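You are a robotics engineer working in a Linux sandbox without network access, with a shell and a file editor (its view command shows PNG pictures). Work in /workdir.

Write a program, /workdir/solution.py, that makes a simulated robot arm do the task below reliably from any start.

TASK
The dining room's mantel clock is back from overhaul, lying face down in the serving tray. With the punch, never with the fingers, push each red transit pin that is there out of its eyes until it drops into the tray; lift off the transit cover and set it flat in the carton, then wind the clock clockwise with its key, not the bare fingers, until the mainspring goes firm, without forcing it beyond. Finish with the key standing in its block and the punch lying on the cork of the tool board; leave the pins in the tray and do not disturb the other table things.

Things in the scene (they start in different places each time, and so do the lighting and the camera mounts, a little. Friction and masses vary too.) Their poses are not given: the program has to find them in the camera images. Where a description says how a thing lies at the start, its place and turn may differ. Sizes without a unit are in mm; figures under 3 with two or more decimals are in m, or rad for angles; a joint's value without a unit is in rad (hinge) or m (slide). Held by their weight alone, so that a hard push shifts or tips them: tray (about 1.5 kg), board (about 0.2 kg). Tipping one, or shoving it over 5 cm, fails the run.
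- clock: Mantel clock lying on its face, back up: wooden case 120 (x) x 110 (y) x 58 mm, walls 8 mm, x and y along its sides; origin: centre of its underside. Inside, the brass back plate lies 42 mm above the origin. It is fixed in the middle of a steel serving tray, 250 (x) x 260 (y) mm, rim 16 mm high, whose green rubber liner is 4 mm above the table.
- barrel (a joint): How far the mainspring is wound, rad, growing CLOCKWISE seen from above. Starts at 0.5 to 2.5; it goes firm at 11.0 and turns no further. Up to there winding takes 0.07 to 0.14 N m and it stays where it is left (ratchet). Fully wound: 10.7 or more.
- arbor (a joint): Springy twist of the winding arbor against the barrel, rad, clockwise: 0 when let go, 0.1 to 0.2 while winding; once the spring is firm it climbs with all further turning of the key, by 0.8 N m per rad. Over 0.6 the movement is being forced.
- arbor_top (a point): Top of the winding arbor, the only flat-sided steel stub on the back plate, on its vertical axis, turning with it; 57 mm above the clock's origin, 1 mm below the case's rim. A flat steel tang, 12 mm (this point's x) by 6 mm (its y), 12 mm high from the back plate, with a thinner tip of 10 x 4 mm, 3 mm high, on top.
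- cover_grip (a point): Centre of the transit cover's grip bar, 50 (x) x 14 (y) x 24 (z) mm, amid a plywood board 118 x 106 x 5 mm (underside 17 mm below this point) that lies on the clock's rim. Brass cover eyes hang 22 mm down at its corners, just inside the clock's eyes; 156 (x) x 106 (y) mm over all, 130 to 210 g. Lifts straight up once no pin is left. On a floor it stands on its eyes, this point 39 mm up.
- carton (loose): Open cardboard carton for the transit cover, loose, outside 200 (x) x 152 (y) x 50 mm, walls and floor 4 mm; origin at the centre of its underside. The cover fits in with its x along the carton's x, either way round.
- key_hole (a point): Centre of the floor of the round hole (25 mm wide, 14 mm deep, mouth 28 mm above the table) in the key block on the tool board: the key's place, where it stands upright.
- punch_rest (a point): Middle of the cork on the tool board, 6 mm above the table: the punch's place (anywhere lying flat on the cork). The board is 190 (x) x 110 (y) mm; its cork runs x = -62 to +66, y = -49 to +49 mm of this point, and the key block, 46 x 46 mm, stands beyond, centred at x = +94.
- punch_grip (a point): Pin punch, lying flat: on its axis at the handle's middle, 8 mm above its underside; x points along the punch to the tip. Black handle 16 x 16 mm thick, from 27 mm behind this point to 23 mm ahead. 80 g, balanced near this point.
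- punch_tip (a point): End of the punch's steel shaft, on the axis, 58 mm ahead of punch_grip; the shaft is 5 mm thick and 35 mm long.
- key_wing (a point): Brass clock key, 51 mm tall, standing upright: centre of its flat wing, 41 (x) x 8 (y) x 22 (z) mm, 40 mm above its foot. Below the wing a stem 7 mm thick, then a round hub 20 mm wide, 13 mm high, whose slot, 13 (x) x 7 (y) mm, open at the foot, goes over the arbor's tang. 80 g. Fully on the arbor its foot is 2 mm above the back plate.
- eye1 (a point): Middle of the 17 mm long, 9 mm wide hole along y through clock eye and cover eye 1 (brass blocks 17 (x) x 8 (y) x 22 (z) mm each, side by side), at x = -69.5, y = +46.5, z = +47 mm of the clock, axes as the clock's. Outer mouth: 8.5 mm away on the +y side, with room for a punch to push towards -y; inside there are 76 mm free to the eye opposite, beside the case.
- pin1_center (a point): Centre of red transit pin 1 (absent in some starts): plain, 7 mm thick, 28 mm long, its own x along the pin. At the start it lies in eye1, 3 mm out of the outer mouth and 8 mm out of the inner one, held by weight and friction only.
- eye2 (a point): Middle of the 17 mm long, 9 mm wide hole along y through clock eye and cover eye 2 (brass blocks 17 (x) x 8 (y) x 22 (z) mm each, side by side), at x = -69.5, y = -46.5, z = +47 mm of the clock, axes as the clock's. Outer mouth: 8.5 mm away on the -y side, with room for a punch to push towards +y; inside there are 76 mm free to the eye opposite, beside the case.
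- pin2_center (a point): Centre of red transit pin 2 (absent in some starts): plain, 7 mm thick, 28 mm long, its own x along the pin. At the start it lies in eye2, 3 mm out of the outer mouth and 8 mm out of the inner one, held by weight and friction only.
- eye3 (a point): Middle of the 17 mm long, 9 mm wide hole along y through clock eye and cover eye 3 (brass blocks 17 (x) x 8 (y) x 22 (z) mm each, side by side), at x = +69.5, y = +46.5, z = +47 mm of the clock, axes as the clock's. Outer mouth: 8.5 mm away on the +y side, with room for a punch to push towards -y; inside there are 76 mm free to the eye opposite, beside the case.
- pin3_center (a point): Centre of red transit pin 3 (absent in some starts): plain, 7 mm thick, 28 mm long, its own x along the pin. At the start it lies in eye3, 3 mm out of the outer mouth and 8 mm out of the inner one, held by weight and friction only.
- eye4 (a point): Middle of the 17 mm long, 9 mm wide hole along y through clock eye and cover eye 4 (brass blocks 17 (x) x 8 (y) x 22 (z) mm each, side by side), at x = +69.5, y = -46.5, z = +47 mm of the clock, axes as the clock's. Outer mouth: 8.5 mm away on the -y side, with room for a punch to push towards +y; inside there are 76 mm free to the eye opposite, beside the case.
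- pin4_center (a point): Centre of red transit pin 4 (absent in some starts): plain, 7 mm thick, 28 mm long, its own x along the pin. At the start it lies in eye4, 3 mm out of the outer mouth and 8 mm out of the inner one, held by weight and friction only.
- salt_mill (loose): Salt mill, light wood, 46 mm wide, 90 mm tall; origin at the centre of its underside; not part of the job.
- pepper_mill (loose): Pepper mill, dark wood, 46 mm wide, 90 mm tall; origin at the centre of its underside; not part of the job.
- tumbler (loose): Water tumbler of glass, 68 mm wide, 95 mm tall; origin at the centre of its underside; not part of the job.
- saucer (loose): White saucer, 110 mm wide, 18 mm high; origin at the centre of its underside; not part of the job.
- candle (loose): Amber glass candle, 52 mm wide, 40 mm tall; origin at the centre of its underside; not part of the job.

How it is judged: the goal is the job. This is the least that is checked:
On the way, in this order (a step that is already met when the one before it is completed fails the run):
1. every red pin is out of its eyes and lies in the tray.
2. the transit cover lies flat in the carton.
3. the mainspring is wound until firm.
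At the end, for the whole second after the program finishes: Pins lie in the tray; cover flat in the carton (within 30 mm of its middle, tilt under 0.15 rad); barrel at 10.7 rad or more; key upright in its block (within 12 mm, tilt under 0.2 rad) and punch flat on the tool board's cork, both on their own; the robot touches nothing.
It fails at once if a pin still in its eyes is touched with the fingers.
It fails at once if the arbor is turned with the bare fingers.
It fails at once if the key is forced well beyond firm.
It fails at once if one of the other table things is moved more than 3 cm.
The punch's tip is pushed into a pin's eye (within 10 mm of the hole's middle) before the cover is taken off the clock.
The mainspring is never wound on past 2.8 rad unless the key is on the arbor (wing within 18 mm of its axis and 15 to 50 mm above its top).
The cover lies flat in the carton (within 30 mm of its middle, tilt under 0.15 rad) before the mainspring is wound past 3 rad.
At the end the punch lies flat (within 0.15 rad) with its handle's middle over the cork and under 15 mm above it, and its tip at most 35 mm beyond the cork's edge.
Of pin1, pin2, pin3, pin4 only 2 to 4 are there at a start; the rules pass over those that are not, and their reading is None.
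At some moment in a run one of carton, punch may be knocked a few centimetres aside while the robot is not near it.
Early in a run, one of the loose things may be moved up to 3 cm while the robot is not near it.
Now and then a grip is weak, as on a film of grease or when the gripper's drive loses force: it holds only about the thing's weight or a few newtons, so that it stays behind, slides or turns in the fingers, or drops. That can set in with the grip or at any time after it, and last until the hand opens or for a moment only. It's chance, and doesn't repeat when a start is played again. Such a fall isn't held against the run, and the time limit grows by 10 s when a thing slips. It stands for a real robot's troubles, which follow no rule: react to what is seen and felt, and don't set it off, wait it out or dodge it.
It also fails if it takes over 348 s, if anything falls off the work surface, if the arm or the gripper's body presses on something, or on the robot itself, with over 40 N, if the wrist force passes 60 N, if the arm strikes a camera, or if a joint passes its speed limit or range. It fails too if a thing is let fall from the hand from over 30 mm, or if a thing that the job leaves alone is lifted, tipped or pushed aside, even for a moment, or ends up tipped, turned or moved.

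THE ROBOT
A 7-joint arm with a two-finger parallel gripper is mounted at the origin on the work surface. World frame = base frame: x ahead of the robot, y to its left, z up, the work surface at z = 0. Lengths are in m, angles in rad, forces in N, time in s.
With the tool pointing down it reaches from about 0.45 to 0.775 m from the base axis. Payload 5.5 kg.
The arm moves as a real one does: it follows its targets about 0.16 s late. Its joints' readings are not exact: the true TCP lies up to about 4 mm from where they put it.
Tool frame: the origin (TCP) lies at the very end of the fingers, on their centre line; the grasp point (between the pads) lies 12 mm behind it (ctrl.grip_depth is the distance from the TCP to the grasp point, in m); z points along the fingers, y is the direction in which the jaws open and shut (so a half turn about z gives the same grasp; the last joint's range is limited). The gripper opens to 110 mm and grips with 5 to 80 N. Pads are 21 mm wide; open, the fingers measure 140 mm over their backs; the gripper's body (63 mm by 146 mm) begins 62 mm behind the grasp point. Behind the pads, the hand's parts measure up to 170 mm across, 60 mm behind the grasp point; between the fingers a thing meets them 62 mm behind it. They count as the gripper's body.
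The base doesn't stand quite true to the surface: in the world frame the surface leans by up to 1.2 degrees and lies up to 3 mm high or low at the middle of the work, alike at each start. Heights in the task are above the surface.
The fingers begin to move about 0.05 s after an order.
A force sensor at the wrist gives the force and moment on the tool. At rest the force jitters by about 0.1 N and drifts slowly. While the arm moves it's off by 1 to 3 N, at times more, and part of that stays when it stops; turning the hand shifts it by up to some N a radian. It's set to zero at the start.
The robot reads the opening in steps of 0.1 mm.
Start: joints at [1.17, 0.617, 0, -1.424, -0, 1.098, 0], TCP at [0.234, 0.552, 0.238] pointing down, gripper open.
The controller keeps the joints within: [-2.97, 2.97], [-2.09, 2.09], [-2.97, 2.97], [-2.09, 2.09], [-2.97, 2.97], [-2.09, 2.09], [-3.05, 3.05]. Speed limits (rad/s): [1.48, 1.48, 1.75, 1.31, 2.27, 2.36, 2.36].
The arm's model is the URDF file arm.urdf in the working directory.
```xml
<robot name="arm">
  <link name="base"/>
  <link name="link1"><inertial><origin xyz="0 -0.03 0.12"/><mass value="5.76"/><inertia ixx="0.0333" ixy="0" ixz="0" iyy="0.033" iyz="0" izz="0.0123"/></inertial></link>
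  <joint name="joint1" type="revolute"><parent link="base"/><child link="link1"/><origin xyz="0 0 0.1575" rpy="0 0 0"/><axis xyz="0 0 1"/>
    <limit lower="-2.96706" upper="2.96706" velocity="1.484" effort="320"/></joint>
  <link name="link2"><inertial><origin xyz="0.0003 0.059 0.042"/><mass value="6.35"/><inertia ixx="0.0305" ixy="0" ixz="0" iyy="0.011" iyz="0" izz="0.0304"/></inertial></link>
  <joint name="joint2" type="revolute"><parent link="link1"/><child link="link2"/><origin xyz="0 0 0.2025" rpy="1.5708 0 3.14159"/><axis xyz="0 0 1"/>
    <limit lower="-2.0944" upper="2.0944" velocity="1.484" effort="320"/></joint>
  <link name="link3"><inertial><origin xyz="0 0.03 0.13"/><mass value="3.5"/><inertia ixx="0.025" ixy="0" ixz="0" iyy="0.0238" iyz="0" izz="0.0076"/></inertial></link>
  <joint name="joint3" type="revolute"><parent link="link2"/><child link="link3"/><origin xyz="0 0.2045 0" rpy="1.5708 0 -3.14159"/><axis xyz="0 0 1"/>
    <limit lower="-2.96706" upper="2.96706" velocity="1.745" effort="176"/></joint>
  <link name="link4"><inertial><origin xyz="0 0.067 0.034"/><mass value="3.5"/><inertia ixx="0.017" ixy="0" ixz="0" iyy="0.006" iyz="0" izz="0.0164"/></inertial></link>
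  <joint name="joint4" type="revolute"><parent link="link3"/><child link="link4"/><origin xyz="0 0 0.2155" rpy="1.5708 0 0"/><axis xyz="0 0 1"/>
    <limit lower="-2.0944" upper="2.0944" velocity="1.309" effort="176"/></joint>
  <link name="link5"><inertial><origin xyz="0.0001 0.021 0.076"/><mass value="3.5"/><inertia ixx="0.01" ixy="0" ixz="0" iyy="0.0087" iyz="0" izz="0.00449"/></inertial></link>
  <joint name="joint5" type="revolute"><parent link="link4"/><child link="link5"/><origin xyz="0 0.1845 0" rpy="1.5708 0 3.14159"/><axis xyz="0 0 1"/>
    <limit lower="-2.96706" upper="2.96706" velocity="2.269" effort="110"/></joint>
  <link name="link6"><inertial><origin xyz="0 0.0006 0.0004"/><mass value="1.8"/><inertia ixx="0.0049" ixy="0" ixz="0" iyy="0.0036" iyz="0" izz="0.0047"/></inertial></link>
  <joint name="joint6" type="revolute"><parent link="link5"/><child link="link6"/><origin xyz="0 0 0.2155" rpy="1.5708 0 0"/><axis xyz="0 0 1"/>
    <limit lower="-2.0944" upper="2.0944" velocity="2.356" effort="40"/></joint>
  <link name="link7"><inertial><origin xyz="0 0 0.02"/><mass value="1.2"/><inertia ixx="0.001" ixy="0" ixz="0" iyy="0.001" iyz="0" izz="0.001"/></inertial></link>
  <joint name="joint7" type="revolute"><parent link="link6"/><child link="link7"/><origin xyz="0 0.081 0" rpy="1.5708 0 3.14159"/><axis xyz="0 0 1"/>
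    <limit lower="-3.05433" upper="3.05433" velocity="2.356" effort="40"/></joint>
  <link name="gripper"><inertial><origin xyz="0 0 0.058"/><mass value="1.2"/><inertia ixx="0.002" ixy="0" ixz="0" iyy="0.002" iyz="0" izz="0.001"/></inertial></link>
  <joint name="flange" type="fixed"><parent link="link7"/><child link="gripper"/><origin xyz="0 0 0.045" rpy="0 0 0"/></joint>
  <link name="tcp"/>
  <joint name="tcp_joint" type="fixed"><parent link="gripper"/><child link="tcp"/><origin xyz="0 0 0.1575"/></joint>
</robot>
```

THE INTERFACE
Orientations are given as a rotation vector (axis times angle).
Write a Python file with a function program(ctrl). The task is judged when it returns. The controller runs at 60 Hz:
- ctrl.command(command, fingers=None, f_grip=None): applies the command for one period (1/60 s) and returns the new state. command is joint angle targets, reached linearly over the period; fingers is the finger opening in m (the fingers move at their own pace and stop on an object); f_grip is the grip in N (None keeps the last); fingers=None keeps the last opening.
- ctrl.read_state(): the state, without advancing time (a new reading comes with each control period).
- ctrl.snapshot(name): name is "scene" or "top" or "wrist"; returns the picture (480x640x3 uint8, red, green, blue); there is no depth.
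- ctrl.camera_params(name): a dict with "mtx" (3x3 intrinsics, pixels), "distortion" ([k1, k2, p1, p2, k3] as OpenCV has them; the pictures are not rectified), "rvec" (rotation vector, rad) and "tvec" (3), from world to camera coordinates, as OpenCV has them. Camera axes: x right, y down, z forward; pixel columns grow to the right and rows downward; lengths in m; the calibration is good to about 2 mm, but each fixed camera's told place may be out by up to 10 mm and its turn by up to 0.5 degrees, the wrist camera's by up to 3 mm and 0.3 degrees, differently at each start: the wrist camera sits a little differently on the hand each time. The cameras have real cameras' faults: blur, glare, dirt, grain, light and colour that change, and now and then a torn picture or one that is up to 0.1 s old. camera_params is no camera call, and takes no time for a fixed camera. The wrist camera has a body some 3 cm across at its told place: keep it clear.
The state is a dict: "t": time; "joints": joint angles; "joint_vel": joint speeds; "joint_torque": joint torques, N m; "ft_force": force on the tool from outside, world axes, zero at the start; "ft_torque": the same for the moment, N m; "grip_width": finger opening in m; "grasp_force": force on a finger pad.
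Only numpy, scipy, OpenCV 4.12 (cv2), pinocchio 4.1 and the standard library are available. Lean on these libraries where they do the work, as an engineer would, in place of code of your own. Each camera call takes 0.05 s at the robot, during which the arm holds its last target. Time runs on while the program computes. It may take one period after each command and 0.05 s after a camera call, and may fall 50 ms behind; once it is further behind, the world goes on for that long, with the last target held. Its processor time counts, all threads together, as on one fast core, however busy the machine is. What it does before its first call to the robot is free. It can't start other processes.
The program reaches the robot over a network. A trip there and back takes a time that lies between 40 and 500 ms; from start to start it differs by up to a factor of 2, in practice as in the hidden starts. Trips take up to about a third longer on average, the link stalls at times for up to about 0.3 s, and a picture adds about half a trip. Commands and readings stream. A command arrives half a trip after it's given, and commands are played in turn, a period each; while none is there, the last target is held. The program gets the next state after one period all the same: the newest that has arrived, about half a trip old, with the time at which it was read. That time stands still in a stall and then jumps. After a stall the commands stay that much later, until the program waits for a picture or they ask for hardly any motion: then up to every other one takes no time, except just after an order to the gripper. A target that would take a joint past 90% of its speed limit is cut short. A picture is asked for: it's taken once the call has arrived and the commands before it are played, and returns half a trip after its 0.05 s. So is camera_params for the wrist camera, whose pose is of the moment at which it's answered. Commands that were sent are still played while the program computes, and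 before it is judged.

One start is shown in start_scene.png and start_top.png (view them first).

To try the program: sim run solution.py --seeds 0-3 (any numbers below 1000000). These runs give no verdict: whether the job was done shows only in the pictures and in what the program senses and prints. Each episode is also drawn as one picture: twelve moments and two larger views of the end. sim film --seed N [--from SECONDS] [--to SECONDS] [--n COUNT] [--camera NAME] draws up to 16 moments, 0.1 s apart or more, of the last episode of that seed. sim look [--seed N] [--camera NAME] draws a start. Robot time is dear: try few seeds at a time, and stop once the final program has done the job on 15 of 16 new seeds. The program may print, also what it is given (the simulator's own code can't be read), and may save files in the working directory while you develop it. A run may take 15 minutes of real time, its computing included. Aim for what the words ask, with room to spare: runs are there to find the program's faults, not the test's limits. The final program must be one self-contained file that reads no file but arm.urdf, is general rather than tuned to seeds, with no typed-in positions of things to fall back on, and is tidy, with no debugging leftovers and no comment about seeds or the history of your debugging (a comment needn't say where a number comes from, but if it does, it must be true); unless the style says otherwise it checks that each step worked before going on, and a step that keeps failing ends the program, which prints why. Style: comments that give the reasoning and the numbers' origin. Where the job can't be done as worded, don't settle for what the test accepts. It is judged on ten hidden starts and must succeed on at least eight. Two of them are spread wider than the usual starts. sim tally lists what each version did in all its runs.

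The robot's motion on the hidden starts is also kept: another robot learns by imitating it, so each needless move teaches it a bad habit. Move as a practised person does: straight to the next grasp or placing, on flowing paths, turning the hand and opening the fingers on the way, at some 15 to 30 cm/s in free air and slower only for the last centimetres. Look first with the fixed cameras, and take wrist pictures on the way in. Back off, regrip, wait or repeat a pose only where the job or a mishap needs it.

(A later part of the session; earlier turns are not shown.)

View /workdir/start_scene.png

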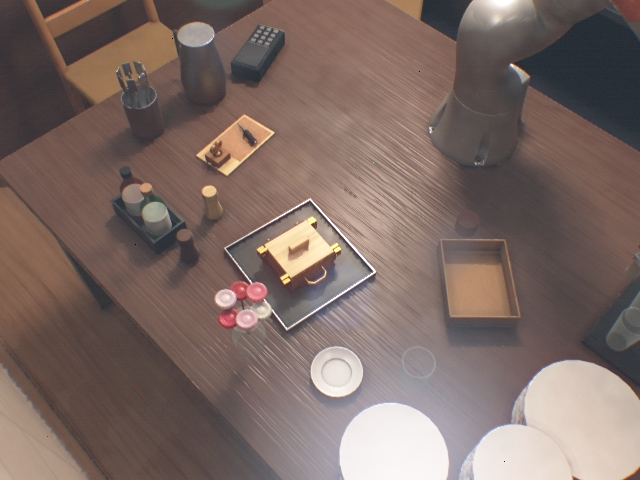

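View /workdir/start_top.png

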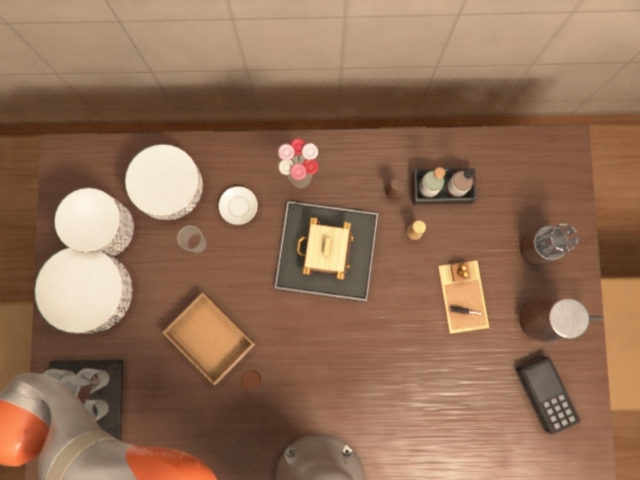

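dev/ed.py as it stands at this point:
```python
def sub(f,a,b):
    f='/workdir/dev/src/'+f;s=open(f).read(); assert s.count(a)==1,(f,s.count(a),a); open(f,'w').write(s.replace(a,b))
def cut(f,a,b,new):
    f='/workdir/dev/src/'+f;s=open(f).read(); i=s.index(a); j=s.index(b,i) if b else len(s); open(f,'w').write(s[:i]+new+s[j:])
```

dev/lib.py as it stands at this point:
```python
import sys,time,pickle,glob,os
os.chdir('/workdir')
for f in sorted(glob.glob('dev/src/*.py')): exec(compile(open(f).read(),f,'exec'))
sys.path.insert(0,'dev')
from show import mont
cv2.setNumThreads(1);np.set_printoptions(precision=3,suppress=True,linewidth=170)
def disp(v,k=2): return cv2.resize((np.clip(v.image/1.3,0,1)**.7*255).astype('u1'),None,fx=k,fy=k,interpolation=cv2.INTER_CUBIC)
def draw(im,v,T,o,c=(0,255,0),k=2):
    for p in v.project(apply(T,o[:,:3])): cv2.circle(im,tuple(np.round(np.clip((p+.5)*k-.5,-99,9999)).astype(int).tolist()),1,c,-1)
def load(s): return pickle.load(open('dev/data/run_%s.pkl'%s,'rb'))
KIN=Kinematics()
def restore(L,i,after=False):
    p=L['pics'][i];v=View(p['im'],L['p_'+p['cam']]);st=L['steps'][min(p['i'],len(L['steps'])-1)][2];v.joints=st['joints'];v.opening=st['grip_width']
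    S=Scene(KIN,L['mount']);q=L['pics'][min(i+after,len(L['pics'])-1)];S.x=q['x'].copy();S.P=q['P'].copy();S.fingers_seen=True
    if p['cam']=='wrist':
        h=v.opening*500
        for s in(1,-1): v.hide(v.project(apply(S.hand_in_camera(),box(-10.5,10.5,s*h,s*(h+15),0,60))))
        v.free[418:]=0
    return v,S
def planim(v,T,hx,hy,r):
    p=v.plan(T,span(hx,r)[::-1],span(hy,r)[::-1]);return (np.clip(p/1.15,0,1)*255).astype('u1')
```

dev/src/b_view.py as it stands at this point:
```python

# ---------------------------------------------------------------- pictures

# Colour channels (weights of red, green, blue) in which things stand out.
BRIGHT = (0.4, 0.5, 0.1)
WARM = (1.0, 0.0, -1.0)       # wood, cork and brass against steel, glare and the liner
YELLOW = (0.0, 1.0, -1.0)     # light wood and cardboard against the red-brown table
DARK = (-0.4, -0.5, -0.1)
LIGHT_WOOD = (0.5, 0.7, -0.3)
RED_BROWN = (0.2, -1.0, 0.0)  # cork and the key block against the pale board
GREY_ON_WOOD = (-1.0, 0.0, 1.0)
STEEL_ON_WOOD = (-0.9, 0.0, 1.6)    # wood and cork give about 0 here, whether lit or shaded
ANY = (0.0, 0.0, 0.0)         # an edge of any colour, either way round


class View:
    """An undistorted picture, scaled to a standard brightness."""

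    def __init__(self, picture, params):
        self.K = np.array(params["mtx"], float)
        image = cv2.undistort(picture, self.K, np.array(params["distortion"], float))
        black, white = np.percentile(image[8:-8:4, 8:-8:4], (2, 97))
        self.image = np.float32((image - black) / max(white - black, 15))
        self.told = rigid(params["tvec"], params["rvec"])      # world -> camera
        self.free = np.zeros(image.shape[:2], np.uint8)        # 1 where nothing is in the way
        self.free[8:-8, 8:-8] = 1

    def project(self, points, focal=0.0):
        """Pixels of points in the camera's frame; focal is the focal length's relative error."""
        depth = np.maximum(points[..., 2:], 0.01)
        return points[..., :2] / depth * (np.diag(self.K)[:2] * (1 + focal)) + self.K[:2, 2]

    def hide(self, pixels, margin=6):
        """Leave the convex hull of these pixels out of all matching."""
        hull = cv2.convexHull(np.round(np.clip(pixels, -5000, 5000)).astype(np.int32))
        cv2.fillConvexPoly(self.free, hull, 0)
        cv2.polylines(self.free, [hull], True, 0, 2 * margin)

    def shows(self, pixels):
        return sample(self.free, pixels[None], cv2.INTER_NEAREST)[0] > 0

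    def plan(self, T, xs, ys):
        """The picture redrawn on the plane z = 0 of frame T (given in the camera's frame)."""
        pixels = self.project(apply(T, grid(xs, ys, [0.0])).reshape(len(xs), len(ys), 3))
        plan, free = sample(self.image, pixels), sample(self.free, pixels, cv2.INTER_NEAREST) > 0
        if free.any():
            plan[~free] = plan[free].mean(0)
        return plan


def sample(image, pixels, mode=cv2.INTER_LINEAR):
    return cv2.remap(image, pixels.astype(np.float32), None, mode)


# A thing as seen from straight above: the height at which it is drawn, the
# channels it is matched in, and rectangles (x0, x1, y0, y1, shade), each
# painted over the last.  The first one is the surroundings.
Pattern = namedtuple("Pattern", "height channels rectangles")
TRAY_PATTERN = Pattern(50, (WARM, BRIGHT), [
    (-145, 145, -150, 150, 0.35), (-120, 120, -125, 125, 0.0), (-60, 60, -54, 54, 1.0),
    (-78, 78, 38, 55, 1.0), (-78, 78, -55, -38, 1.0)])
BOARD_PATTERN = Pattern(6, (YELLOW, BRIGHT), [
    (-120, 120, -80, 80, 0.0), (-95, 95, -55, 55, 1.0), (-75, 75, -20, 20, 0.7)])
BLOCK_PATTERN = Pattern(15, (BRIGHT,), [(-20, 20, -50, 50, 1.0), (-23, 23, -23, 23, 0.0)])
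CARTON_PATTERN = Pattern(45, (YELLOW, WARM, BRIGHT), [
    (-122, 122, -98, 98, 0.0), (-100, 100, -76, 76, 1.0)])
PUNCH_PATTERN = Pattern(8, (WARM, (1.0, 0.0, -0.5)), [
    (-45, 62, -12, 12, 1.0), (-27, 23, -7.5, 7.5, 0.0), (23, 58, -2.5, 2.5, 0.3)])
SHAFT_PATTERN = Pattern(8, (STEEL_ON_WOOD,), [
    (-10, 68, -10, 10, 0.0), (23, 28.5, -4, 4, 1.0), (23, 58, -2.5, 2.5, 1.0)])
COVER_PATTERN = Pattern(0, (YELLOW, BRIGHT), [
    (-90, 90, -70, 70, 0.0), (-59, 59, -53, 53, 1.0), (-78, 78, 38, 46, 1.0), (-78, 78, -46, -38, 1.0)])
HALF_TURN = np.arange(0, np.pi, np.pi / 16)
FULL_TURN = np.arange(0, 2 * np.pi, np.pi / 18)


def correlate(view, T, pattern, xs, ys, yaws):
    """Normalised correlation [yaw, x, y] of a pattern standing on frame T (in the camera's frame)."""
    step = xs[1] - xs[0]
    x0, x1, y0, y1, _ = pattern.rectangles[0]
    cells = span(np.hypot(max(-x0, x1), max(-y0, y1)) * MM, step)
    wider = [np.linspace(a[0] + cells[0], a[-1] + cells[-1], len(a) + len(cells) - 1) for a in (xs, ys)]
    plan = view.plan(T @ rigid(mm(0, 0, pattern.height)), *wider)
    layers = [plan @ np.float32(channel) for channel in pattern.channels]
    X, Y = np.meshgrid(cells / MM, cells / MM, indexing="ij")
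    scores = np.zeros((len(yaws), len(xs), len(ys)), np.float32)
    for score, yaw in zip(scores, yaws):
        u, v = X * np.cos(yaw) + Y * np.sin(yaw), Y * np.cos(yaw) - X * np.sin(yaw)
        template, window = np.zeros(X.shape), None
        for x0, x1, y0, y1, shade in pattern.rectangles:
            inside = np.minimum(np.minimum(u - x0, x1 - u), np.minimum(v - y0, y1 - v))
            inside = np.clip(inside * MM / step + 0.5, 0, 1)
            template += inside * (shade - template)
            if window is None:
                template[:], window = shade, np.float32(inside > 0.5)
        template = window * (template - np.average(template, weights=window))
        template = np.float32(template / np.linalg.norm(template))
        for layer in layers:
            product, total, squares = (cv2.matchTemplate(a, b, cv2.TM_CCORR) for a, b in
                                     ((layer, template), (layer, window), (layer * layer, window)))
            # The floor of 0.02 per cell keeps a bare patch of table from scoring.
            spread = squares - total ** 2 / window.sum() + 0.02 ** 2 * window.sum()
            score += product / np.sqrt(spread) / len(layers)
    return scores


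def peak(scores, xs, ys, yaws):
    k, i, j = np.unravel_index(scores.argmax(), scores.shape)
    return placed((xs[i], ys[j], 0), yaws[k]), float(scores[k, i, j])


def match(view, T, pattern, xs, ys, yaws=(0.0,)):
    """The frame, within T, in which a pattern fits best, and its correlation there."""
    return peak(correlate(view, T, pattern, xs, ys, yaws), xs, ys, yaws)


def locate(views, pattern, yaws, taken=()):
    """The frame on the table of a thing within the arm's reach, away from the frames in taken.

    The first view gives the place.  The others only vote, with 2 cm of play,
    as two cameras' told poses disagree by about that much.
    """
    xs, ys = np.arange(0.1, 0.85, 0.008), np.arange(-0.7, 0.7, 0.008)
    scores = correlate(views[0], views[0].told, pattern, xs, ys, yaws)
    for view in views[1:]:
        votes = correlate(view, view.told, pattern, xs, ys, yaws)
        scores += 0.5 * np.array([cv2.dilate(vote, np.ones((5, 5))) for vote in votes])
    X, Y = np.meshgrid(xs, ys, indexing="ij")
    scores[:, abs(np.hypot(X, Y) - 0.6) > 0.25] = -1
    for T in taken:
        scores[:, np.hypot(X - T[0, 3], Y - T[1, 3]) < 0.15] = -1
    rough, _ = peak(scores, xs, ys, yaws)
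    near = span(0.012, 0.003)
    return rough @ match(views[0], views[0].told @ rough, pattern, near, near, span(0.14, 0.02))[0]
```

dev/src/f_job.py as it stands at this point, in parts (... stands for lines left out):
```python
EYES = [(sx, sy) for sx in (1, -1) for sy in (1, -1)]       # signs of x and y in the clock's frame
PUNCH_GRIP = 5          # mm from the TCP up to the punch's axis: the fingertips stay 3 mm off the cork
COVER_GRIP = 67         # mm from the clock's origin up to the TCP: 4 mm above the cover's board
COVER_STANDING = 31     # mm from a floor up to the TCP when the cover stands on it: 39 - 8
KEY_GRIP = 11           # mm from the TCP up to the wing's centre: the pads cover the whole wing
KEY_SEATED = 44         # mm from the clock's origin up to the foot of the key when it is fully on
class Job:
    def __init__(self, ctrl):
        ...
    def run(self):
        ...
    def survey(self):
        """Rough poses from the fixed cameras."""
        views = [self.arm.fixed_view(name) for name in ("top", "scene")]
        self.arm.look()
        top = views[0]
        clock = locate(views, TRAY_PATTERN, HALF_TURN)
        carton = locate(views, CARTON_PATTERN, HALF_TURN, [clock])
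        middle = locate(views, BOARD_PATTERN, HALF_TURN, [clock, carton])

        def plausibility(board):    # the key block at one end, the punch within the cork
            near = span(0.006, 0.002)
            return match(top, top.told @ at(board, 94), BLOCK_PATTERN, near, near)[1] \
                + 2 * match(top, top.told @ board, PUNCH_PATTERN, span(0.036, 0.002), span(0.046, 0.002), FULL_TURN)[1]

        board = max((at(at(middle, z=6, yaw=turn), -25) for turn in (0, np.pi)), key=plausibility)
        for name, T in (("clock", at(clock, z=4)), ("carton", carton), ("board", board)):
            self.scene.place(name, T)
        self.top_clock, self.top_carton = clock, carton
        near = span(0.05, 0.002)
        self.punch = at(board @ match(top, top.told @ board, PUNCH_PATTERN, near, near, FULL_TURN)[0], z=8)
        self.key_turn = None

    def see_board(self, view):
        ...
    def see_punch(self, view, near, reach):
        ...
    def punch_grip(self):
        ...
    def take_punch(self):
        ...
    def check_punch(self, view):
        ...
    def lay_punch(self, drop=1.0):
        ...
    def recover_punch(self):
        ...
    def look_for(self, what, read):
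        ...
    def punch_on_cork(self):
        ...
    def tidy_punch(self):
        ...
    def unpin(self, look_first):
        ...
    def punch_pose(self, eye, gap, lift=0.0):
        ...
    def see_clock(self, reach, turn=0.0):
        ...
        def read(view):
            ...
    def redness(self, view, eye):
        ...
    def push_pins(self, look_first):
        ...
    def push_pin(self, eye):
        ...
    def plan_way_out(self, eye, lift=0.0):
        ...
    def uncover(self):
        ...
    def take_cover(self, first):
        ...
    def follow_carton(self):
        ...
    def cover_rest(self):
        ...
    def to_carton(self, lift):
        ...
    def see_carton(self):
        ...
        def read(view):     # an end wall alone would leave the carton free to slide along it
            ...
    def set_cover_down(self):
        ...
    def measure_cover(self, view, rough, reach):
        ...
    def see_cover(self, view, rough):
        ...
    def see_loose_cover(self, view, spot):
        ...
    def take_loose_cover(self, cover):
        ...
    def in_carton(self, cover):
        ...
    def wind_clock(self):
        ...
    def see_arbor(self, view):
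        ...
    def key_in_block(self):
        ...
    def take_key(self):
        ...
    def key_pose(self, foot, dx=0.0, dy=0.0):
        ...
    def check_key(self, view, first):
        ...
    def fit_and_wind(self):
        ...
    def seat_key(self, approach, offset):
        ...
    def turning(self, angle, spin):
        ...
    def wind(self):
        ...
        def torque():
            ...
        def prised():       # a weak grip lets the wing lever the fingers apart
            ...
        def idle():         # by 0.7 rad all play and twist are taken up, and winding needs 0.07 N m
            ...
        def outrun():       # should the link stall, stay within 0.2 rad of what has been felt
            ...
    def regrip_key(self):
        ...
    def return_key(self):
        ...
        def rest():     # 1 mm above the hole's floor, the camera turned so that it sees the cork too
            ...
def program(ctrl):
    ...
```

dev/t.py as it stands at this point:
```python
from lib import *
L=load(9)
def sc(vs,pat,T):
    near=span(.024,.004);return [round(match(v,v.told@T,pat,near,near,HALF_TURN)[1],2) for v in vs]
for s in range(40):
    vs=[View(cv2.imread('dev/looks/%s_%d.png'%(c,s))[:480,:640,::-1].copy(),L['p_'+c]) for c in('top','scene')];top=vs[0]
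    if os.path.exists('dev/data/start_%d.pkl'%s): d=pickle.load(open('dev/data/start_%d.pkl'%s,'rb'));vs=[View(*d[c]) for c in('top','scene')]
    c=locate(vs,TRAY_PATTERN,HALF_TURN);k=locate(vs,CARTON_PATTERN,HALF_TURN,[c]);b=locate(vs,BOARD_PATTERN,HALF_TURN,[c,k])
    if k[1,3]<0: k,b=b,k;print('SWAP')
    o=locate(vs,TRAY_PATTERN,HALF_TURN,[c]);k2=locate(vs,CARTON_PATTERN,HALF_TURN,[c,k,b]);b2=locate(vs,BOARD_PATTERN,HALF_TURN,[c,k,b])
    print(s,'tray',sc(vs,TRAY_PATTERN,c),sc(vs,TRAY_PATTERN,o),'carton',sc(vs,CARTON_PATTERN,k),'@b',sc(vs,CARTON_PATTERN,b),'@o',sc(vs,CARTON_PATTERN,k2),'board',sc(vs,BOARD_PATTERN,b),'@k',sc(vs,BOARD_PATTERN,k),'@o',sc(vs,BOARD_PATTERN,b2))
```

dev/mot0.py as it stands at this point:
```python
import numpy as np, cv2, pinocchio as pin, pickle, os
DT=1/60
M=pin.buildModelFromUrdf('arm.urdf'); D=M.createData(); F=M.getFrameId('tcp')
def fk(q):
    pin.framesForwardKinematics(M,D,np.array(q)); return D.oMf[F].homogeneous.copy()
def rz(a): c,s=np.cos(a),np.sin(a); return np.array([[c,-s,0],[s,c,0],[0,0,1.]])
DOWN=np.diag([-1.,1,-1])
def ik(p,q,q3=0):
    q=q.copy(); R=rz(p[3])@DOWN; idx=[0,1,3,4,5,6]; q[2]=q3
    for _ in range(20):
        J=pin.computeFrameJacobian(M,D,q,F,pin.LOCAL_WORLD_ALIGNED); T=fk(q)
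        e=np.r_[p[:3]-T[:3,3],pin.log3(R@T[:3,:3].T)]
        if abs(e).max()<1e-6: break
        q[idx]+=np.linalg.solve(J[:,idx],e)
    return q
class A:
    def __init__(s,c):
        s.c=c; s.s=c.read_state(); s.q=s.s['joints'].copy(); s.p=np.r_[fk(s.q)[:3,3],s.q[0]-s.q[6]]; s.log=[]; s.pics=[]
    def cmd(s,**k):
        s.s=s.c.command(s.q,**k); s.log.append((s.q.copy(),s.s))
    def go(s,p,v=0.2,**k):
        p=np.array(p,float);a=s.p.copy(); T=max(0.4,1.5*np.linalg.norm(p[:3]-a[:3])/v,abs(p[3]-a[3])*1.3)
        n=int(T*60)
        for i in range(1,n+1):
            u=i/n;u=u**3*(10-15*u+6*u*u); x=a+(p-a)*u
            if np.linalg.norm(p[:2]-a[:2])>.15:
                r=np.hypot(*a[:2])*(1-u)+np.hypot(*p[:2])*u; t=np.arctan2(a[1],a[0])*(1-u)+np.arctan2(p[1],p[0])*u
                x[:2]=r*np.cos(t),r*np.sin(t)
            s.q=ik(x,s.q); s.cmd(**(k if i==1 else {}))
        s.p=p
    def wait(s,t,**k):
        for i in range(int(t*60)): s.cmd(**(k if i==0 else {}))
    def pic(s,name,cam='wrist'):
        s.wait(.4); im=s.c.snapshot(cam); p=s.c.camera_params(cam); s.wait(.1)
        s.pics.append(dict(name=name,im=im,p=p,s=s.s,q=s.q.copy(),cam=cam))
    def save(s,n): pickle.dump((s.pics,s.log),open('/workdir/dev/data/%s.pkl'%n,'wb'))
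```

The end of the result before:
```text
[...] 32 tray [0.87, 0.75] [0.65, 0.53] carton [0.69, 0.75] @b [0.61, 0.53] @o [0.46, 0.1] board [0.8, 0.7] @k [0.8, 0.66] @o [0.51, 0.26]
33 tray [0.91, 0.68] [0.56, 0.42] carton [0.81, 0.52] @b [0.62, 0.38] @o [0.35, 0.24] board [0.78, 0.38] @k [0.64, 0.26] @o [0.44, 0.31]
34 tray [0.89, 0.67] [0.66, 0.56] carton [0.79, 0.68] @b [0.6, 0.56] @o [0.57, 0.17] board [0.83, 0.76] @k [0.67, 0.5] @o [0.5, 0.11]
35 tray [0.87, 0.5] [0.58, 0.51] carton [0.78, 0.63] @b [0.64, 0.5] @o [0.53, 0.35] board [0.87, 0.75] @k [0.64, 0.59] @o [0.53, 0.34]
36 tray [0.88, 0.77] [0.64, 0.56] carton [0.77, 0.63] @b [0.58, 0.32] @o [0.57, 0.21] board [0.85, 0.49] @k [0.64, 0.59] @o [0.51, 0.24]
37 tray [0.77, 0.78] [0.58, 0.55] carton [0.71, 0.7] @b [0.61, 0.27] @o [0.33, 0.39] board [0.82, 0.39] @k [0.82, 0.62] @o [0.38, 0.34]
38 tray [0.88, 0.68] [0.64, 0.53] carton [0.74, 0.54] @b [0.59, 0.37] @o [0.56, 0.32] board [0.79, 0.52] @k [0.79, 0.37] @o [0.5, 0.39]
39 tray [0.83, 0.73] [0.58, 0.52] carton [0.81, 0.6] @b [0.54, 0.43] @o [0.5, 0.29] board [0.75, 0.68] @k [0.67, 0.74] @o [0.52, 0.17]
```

```bash
cd /workdir/dev; cat > e.py <<'E'
from ed import *
cut('b_view.py','def locate(','',"""class Locator:
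    \"\"\"Where on the table, within the arm's reach, a pattern fits the fixed cameras' views.

    The first view gives the place.  The others only vote, with 2 cm of play,
    as two cameras' told poses disagree by about that much.
    \"\"\"
    XS, YS = np.arange(0.1, 0.85, 0.008), np.arange(-0.7, 0.7, 0.008)
    X, Y = np.meshgrid(XS, YS, indexing="ij")

    def __init__(self, views, pattern):
        self.view, self.pattern = views[0], pattern
        self.scores, *others = (correlate(view, view.told, pattern, self.XS, self.YS, HALF_TURN) for view in views)
        for votes in others:
            self.scores += 0.5 * np.array([cv2.dilate(vote, np.ones((5, 5))) for vote in votes])
        self.scores[:, abs(np.hypot(self.X, self.Y) - 0.6) > 0.25] = -1

    def best(self, *taken):
        \"\"\"The best frame away from those taken by other things.\"\"\"
        scores, near = self.scores.copy(), span(0.012, 0.003)
        for T in taken:
            scores[:, np.hypot(self.X - T[0, 3], self.Y - T[1, 3]) < 0.15] = -1
        rough, _ = peak(scores, self.XS, self.YS, HALF_TURN)
        return rough @ match(self.view, self.view.told @ rough, self.pattern, near, near, span(0.14, 0.02))[0]

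""")
cut('f_job.py','        clock = locate(views','        for name, T in','''        clock = Locator(views, TRAY_PATTERN).best()
        cartons, boards = Locator(views, CARTON_PATTERN), Locator(views, BOARD_PATTERN)

        def plausibility(board):    # the key block at one end, the punch within the cork
            near, T = span(0.006, 0.002), top.told @ board
            return match(top, at(T, 94), BLOCK_PATTERN, near, near)[1] \\
                + 2 * match(top, T, PUNCH_PATTERN, span(0.036, 0.002), span(0.046, 0.002), FULL_TURN)[1]

        # Board and carton are both pale oblongs; what lies on the board tells them apart.
        first = boards.best(clock)
        board = max((at(at(middle, z=6, yaw=turn), -25) for middle in (first, boards.best(clock, first))
                     for turn in (0, np.pi)), key=plausibility)
        carton = cartons.best(clock, at(board, 25))
''')
E
python3 e.py; cat > t.py <<'E'
from lib import *
L=load(9)
for s in range(40):
    vs=[View(cv2.imread('dev/looks/%s_%d.png'%(c,s))[:480,:640,::-1].copy(),L['p_'+c]) for c in('top','scene')]
    if os.path.exists('dev/data/start_%d.pkl'%s): d=pickle.load(open('dev/data/start_%d.pkl'%s,'rb'));vs=[View(*d[c]) for c in('top','scene')]
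    top=vs[0];clock=Locator(vs,TRAY_PATTERN).best();boards=Locator(vs,BOARD_PATTERN);first=boards.best(clock)
    def pl(board):
            near, T = span(0.006, 0.002), top.told @ board
            return match(top, at(T, 94), BLOCK_PATTERN, near, near)[1],match(top, T, PUNCH_PATTERN, span(0.036, 0.002), span(0.046, 0.002), FULL_TURN)[1]
    r=[(pl(B),B) for m in(first,boards.best(clock,first)) for t in(0,np.pi) for B in [at(at(m,z=6,yaw=t),-25)]]
    r.sort(key=lambda x:-x[0][0]-2*x[0][1]);print(s,['%.2f+%.2f=%.2f %s'%(a,b,a+2*b,'B' if B[1,3]<0 else 'c') for (a,b),B in r])
E
python3 t.py
```

```text
0 ['0.47+0.84=2.15 B', '0.59+0.46=1.52 B', '-0.10+0.07=0.04 c', '-0.11+0.06=0.01 c']
1 ['0.79+0.85=2.50 B', '0.01+0.85=1.71 B', '-0.08+0.38=0.68 c', '-0.14+0.24=0.34 c']
2 ['0.56+0.82=2.20 B', '0.28+0.49=1.25 B', '-0.15+0.11=0.08 c', '-0.11+0.08=0.06 c']
3 ['0.74+0.78=2.30 B', '0.30+0.77=1.84 B', '0.01+0.08=0.16 c', '-0.08+0.07=0.07 c']
4 ['0.79+0.86=2.50 B', '0.10+0.56=1.21 B', '0.15+0.30=0.74 c', '-0.06+0.33=0.61 c']
5 ['0.68+0.84=2.36 B', '0.43+0.58=1.59 B', '-0.12+0.18=0.25 c', '-0.17+0.18=0.20 c']
6 ['0.77+0.80=2.38 B', '0.21+0.38=0.98 B', '-0.03+0.18=0.34 c', '-0.12+0.19=0.26 c']
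7 ['0.75+0.80=2.36 B', '0.20+0.64=1.48 B', '-0.02+0.07=0.13 c', '-0.05+0.07=0.10 c']
8 ['0.78+0.82=2.42 B', '0.38+0.64=1.66 B', '-0.12+0.36=0.60 c', '-0.30+0.33=0.37 c']
9 ['0.68+0.84=2.37 B', '0.44+0.84=2.12 B', '-0.16+0.34=0.52 c', '-0.04+0.22=0.41 c']
10 ['0.55+0.84=2.23 B', '0.37+0.84=2.05 B', '0.04+0.27=0.58 c', '-0.18+0.29=0.41 c']
11 ['0.85+0.84=2.52 B', '0.63+0.37=1.37 B', '0.12+0.18=0.47 c', '-0.02+0.02=0.01 c']
12 ['0.69+0.83=2.36 B', '-0.28+0.83=1.39 B', '-0.10+0.40=0.69 c', '-0.19+0.36=0.53 c']
13 ['0.60+0.75=2.11 B', '0.37+0.55=1.48 B', '0.01+0.25=0.51 c', '-0.15+0.26=0.36 c']
14 ['0.81+0.82=2.45 B', '0.08+0.82=1.72 B', '-0.07+0.12=0.17 c', '-0.22+0.12=0.02 c']
15 ['0.65+0.84=2.32 B', '0.40+0.65=1.70 B', '-0.09+0.18=0.28 c', '-0.17+0.18=0.19 c']
16 ['0.65+0.81=2.27 B', '0.23+0.54=1.31 B', '-0.02+0.16=0.30 c', '-0.04+0.13=0.22 c']
17 ['0.50+0.74=1.98 B', '-0.05+0.74=1.43 B', '0.00+0.08=0.16 c', '-0.07+0.08=0.08 c']
18 ['0.72+0.83=2.38 B', '0.30+0.67=1.65 B', '-0.04+0.48=0.91 c', '-0.18+0.47=0.76 c']
19 ['0.59+0.75=2.10 B', '0.09+0.52=1.13 B', '0.07+0.42=0.91 c', '-0.24+0.42=0.60 c']
20 ['0.75+0.84=2.42 B', '-0.17+0.69=1.21 B', '-0.04+0.10=0.15 c', '-0.07+0.09=0.11 c']
21 ['0.71+0.87=2.45 B', '0.54+0.64=1.82 B', '-0.05+0.06=0.08 c', '-0.10+0.07=0.04 c']
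22 ['0.70+0.70=2.10 B', '0.12+0.64=1.40 B', '0.06+0.22=0.51 c', '-0.07+0.23=0.40 c']
23 ['0.69+0.77=2.23 B', '0.26+0.64=1.54 B', '-0.02+0.09=0.17 c', '-0.09+0.07=0.05 c']
24 ['0.65+0.82=2.29 B', '0.30+0.59=1.49 B', '-0.22+0.11=-0.00 c', '-0.18+0.06=-0.07 c']
25 ['0.81+0.81=2.43 B', '0.22+0.81=1.83 B', '-0.14+0.12=0.11 c', '-0.21+0.14=0.06 c']
26 ['0.75+0.88=2.51 B', '0.41+0.55=1.50 B', '-0.13+0.08=0.02 c', '-0.27+0.08=-0.12 c']
27 ['0.77+0.80=2.37 B', '0.56+0.64=1.84 B', '-0.09+0.17=0.25 c', '-0.02+0.13=0.23 c']
28 ['0.73+0.81=2.35 B', '0.67+0.64=1.95 B', '-0.03+0.42=0.81 c', '-0.21+0.36=0.50 c']
29 ['0.62+0.86=2.33 B', '-0.00+0.52=1.04 B', '-0.00+0.10=0.19 c', '-0.08+0.10=0.11 c']
30 ['0.62+0.84=2.29 B', '0.08+0.62=1.33 B', '-0.06+0.25=0.45 c', '0.00+0.09=0.18 c']
31 ['0.82+0.87=2.55 B', '0.18+0.58=1.33 B', '-0.04+0.22=0.39 c', '-0.07+0.22=0.36 c']
32 ['0.59+0.79=2.17 B', '-0.15+0.50=0.85 B', '-0.09+0.05=0.01 c', '-0.01+0.00=-0.00 c']
33 ['0.55+0.81=2.18 B', '0.07+0.48=1.02 B', '-0.10+0.30=0.49 c', '-0.13+0.30=0.46 c']
34 ['0.81+0.84=2.50 B', '0.06+0.67=1.41 B', '-0.00+0.11=0.21 c', '-0.01+0.11=0.21 c']
35 ['0.60+0.90=2.40 B', '0.38+0.30=0.99 B', '0.02+0.16=0.34 c', '-0.07+0.20=0.33 c']
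36 ['0.72+0.82=2.35 B', '0.56+0.65=1.85 B', '-0.05+0.10=0.15 c', '-0.06+0.10=0.14 c']
37 ['0.60+0.84=2.29 B', '0.19+0.84=1.87 B', '-0.06+0.14=0.22 c', '-0.10+0.14=0.18 c']
38 ['0.72+0.84=2.39 B', '0.54+0.67=1.88 B', '-0.10+0.30=0.51 c', '-0.21+0.30=0.40 c']
39 ['0.68+0.86=2.40 B', '0.20+0.58=1.37 B', '-0.07+0.07=0.07 c', '-0.12+0.09=0.06 c']
```

```bash
cd /workdir/dev; cp data/run_41.pkl data/drop_41.pkl; cp data/run_42.pkl data/drop_42.pkl; cp data/run_43.pkl data/drop_43.pkl; cat > tp.py <<'E'
from lib import *
GL=Pattern(8,(BRIGHT,),[(-35,66,-11,11,.3),(-27,23,-7.5,7.5,0.),(23,28.5,-4,4,1.),(23,58,-2.5,2.5,1.)])
def cands(view,surface,reach):
    xs=span(reach,.002);out=[]
    maps=[correlate(view,surface,p,xs,xs,FULL_TURN) for p in (PUNCH_PATTERN,SHAFT_PATTERN,GL)]
    for n,scores in enumerate(maps*3):
        rough,c=peak(scores,xs,xs,FULL_TURN)
        scores[np.ix_(abs(wrap(FULL_TURN - yaw_of(rough))) < 1, *(abs(xs - c) < 0.025 for c in rough[:2, 3]))] = -1
        T=surface@at(rough,z=8);o=np.vstack([silhouette(view,T,PUNCH_PARTS),PUNCH_ENDS[-7:]])
        T,s=search(view,T,o,MM*grid(span(8,1),span(7,1),[0]),span(.15,.03),1)
        col=lambda x,y:np.median(sample(view.image,view.project(apply(T,MM*grid(x,y,[0])))[None])[0],0)
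        h=col(span(18,2)-3,span(5,1));sh=col(span(11,1)+44,span(1,.5));fl=col(span(11,1)+44,[-5,5]);hf=col(span(18,2)-3,[-12,12])
        out.append((s,n%3,T,h@BRIGHT,h@WARM,sh@BRIGHT,sh@WARM,fl@BRIGHT,hf@BRIGHT))
    return out
ims=[]
for f,idx in (('drop_41',(4,5)),('drop_42',(5,6,7,9)),('drop_43',(4,5)),('run_18',(3,)),('run_28',(3,)),('run_9',(-2,-3)),('run_8',(-2,-3)),('run_21',(3,))):
    L=pickle.load(open('dev/data/%s.pkl'%f,'rb'))
    for i in idx:
        v,S=restore(L,i%len(L['pics']),True);z=S.zoom(v);H=S.hand(v.joints);fl=raised(at(H,40),8);fl=placed(fl[:3,3],yaw_of(fl),S.x[S.TILT])
        c=cands(z,S.world_in_camera(v)@fl,.11);im=disp(v,1);print(f,i)
        seen=[]
        for s,n,T,*r in sorted(c,key=lambda c:-c[0]):
            if any(np.linalg.norm(seen_from(T,U))<4 for U in seen): continue
            seen.append(T);k=len(seen)
            if k>3: break
            print('   ',k,'%.2f'%s,n,np.round(r,2));draw(im,z,T,silhouette(z,T,PUNCH_PARTS,5),[(0,255,0),(255,0,0),(0,128,255)][k-1],1)
        ims.append(im)
mont(ims,4)
E
python3 tp.py
```

View /workdir/dev/m.png

```text
drop_41 4
    1 0.32 1 [0.42 0.19 1.19 0.24 0.29 0.34]
    2 0.32 1 [0.17 0.06 1.09 0.25 0.21 0.15]
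    3 0.29 1 [0.36 0.16 0.85 0.21 0.14 0.26]
drop_41 5
    1 0.28 1 [0.48 0.17 2.23 0.52 0.37 0.48]
    2 0.27 1 [0.15 0.09 1.08 0.28 0.35 0.3 ]
    3 0.22 1 [0.2  0.2  1.04 0.26 0.33 0.29]
drop_42 5
    1 0.36 1 [0.04 0.02 0.69 0.08 0.13 0.26]
    2 0.36 1 [ 0.1  -0.03  0.94  0.06  0.2   0.3 ]
    3 0.31 1 [0.23 0.05 0.92 0.08 0.32 0.14]
drop_42 6
    1 0.31 0 [0.18 0.03 0.87 0.1  0.24 0.4 ]
    2 0.31 1 [0.61 0.35 1.01 0.09 0.23 0.66]
    3 0.25 2 [0.09 0.17 0.75 0.32 0.63 0.16]
drop_42 7
    1 0.33 1 [0.64 0.36 1.15 0.05 0.26 0.57]
    2 0.30 0 [0.12 0.04 0.99 0.09 0.19 0.33]
    3 0.28 1 [0.45 0.35 0.97 0.1  0.32 0.43]
drop_42 9
    1 0.33 1 [0.65 0.35 1.17 0.05 0.28 0.57]
    2 0.30 0 [0.12 0.04 1.03 0.11 0.19 0.35]
    3 0.27 1 [0.65 0.35 0.86 0.11 0.19 0.65]
drop_43 4
    1 0.58 0 [0.46 0.13 1.31 0.16 0.33 0.3 ]
    2 0.29 1 [0.52 0.4  1.33 0.15 0.31 0.53]
    3 0.25 1 [1.14 0.74 1.33 0.59 1.22 0.81]
drop_43 5
    1 0.60 0 [0.45 0.14 1.54 0.06 0.26 0.31]
    2 0.27 1 [0.51 0.42 1.53 0.07 0.34 0.53]
    3 0.23 2 [0.22 0.29 0.41 0.38 0.44 0.44]
run_18 3
    1 0.54 0 [ 0.6  -0.12  0.8   0.15  0.47  0.8 ]
    2 0.37 0 [ 0.58 -0.13  1.01  0.35  1.02  0.79]
    3 0.18 0 [0.37 0.24 0.58 0.41 0.65 0.56]
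run_28 3
    1 0.43 0 [ 0.19 -0.    0.77 -0.01  0.61  0.4 ]
    2 0.24 1 [0.29 0.21 0.28 0.12 0.53 0.51]
    3 0.22 1 [0.26 0.18 0.26 0.11 0.52 0.29]
run_9 -2
    1 0.46 0 [ 0.48 -0.15  0.76  0.11  0.31  0.71]
    2 0.29 1 [ 0.44  0.02  0.56 -0.08  0.73  0.62]
    3 0.21 1 [ 0.46  0.04  0.56 -0.07  0.67  0.47]
run_9 -3
    1 0.25 1 [0.78 0.61 0.65 0.16 0.35 0.79]
    2 0.23 0 [0.2  0.13 0.26 0.2  0.29 0.37]
    3 0.22 1 [0.33 0.17 0.31 0.07 0.46 0.66]
run_8 -2
    1 0.48 0 [0.21 0.06 0.86 0.14 0.19 0.24]
    2 0.22 1 [0.3  0.29 0.83 0.13 0.17 0.31]
    3 0.12 2 [0.3  0.29 0.87 0.49 0.61 0.31]
run_8 -3
    1 0.53 0 [0.24 0.08 1.07 0.13 0.2  0.25]
    2 0.17 2 [0.69 0.25 1.03 0.5  0.96 0.36]
    3 0.14 1 [0.33 0.31 0.31 0.09 0.17 0.33]
run_21 3
    1 0.65 0 [0.05 0.1  0.67 0.28 0.49 0.55]
    2 0.46 0 [0.05 0.09 0.67 0.74 0.68 0.55]
    3 0.34 1 [0.3  0.48 0.51 0.26 0.52 0.61]
```

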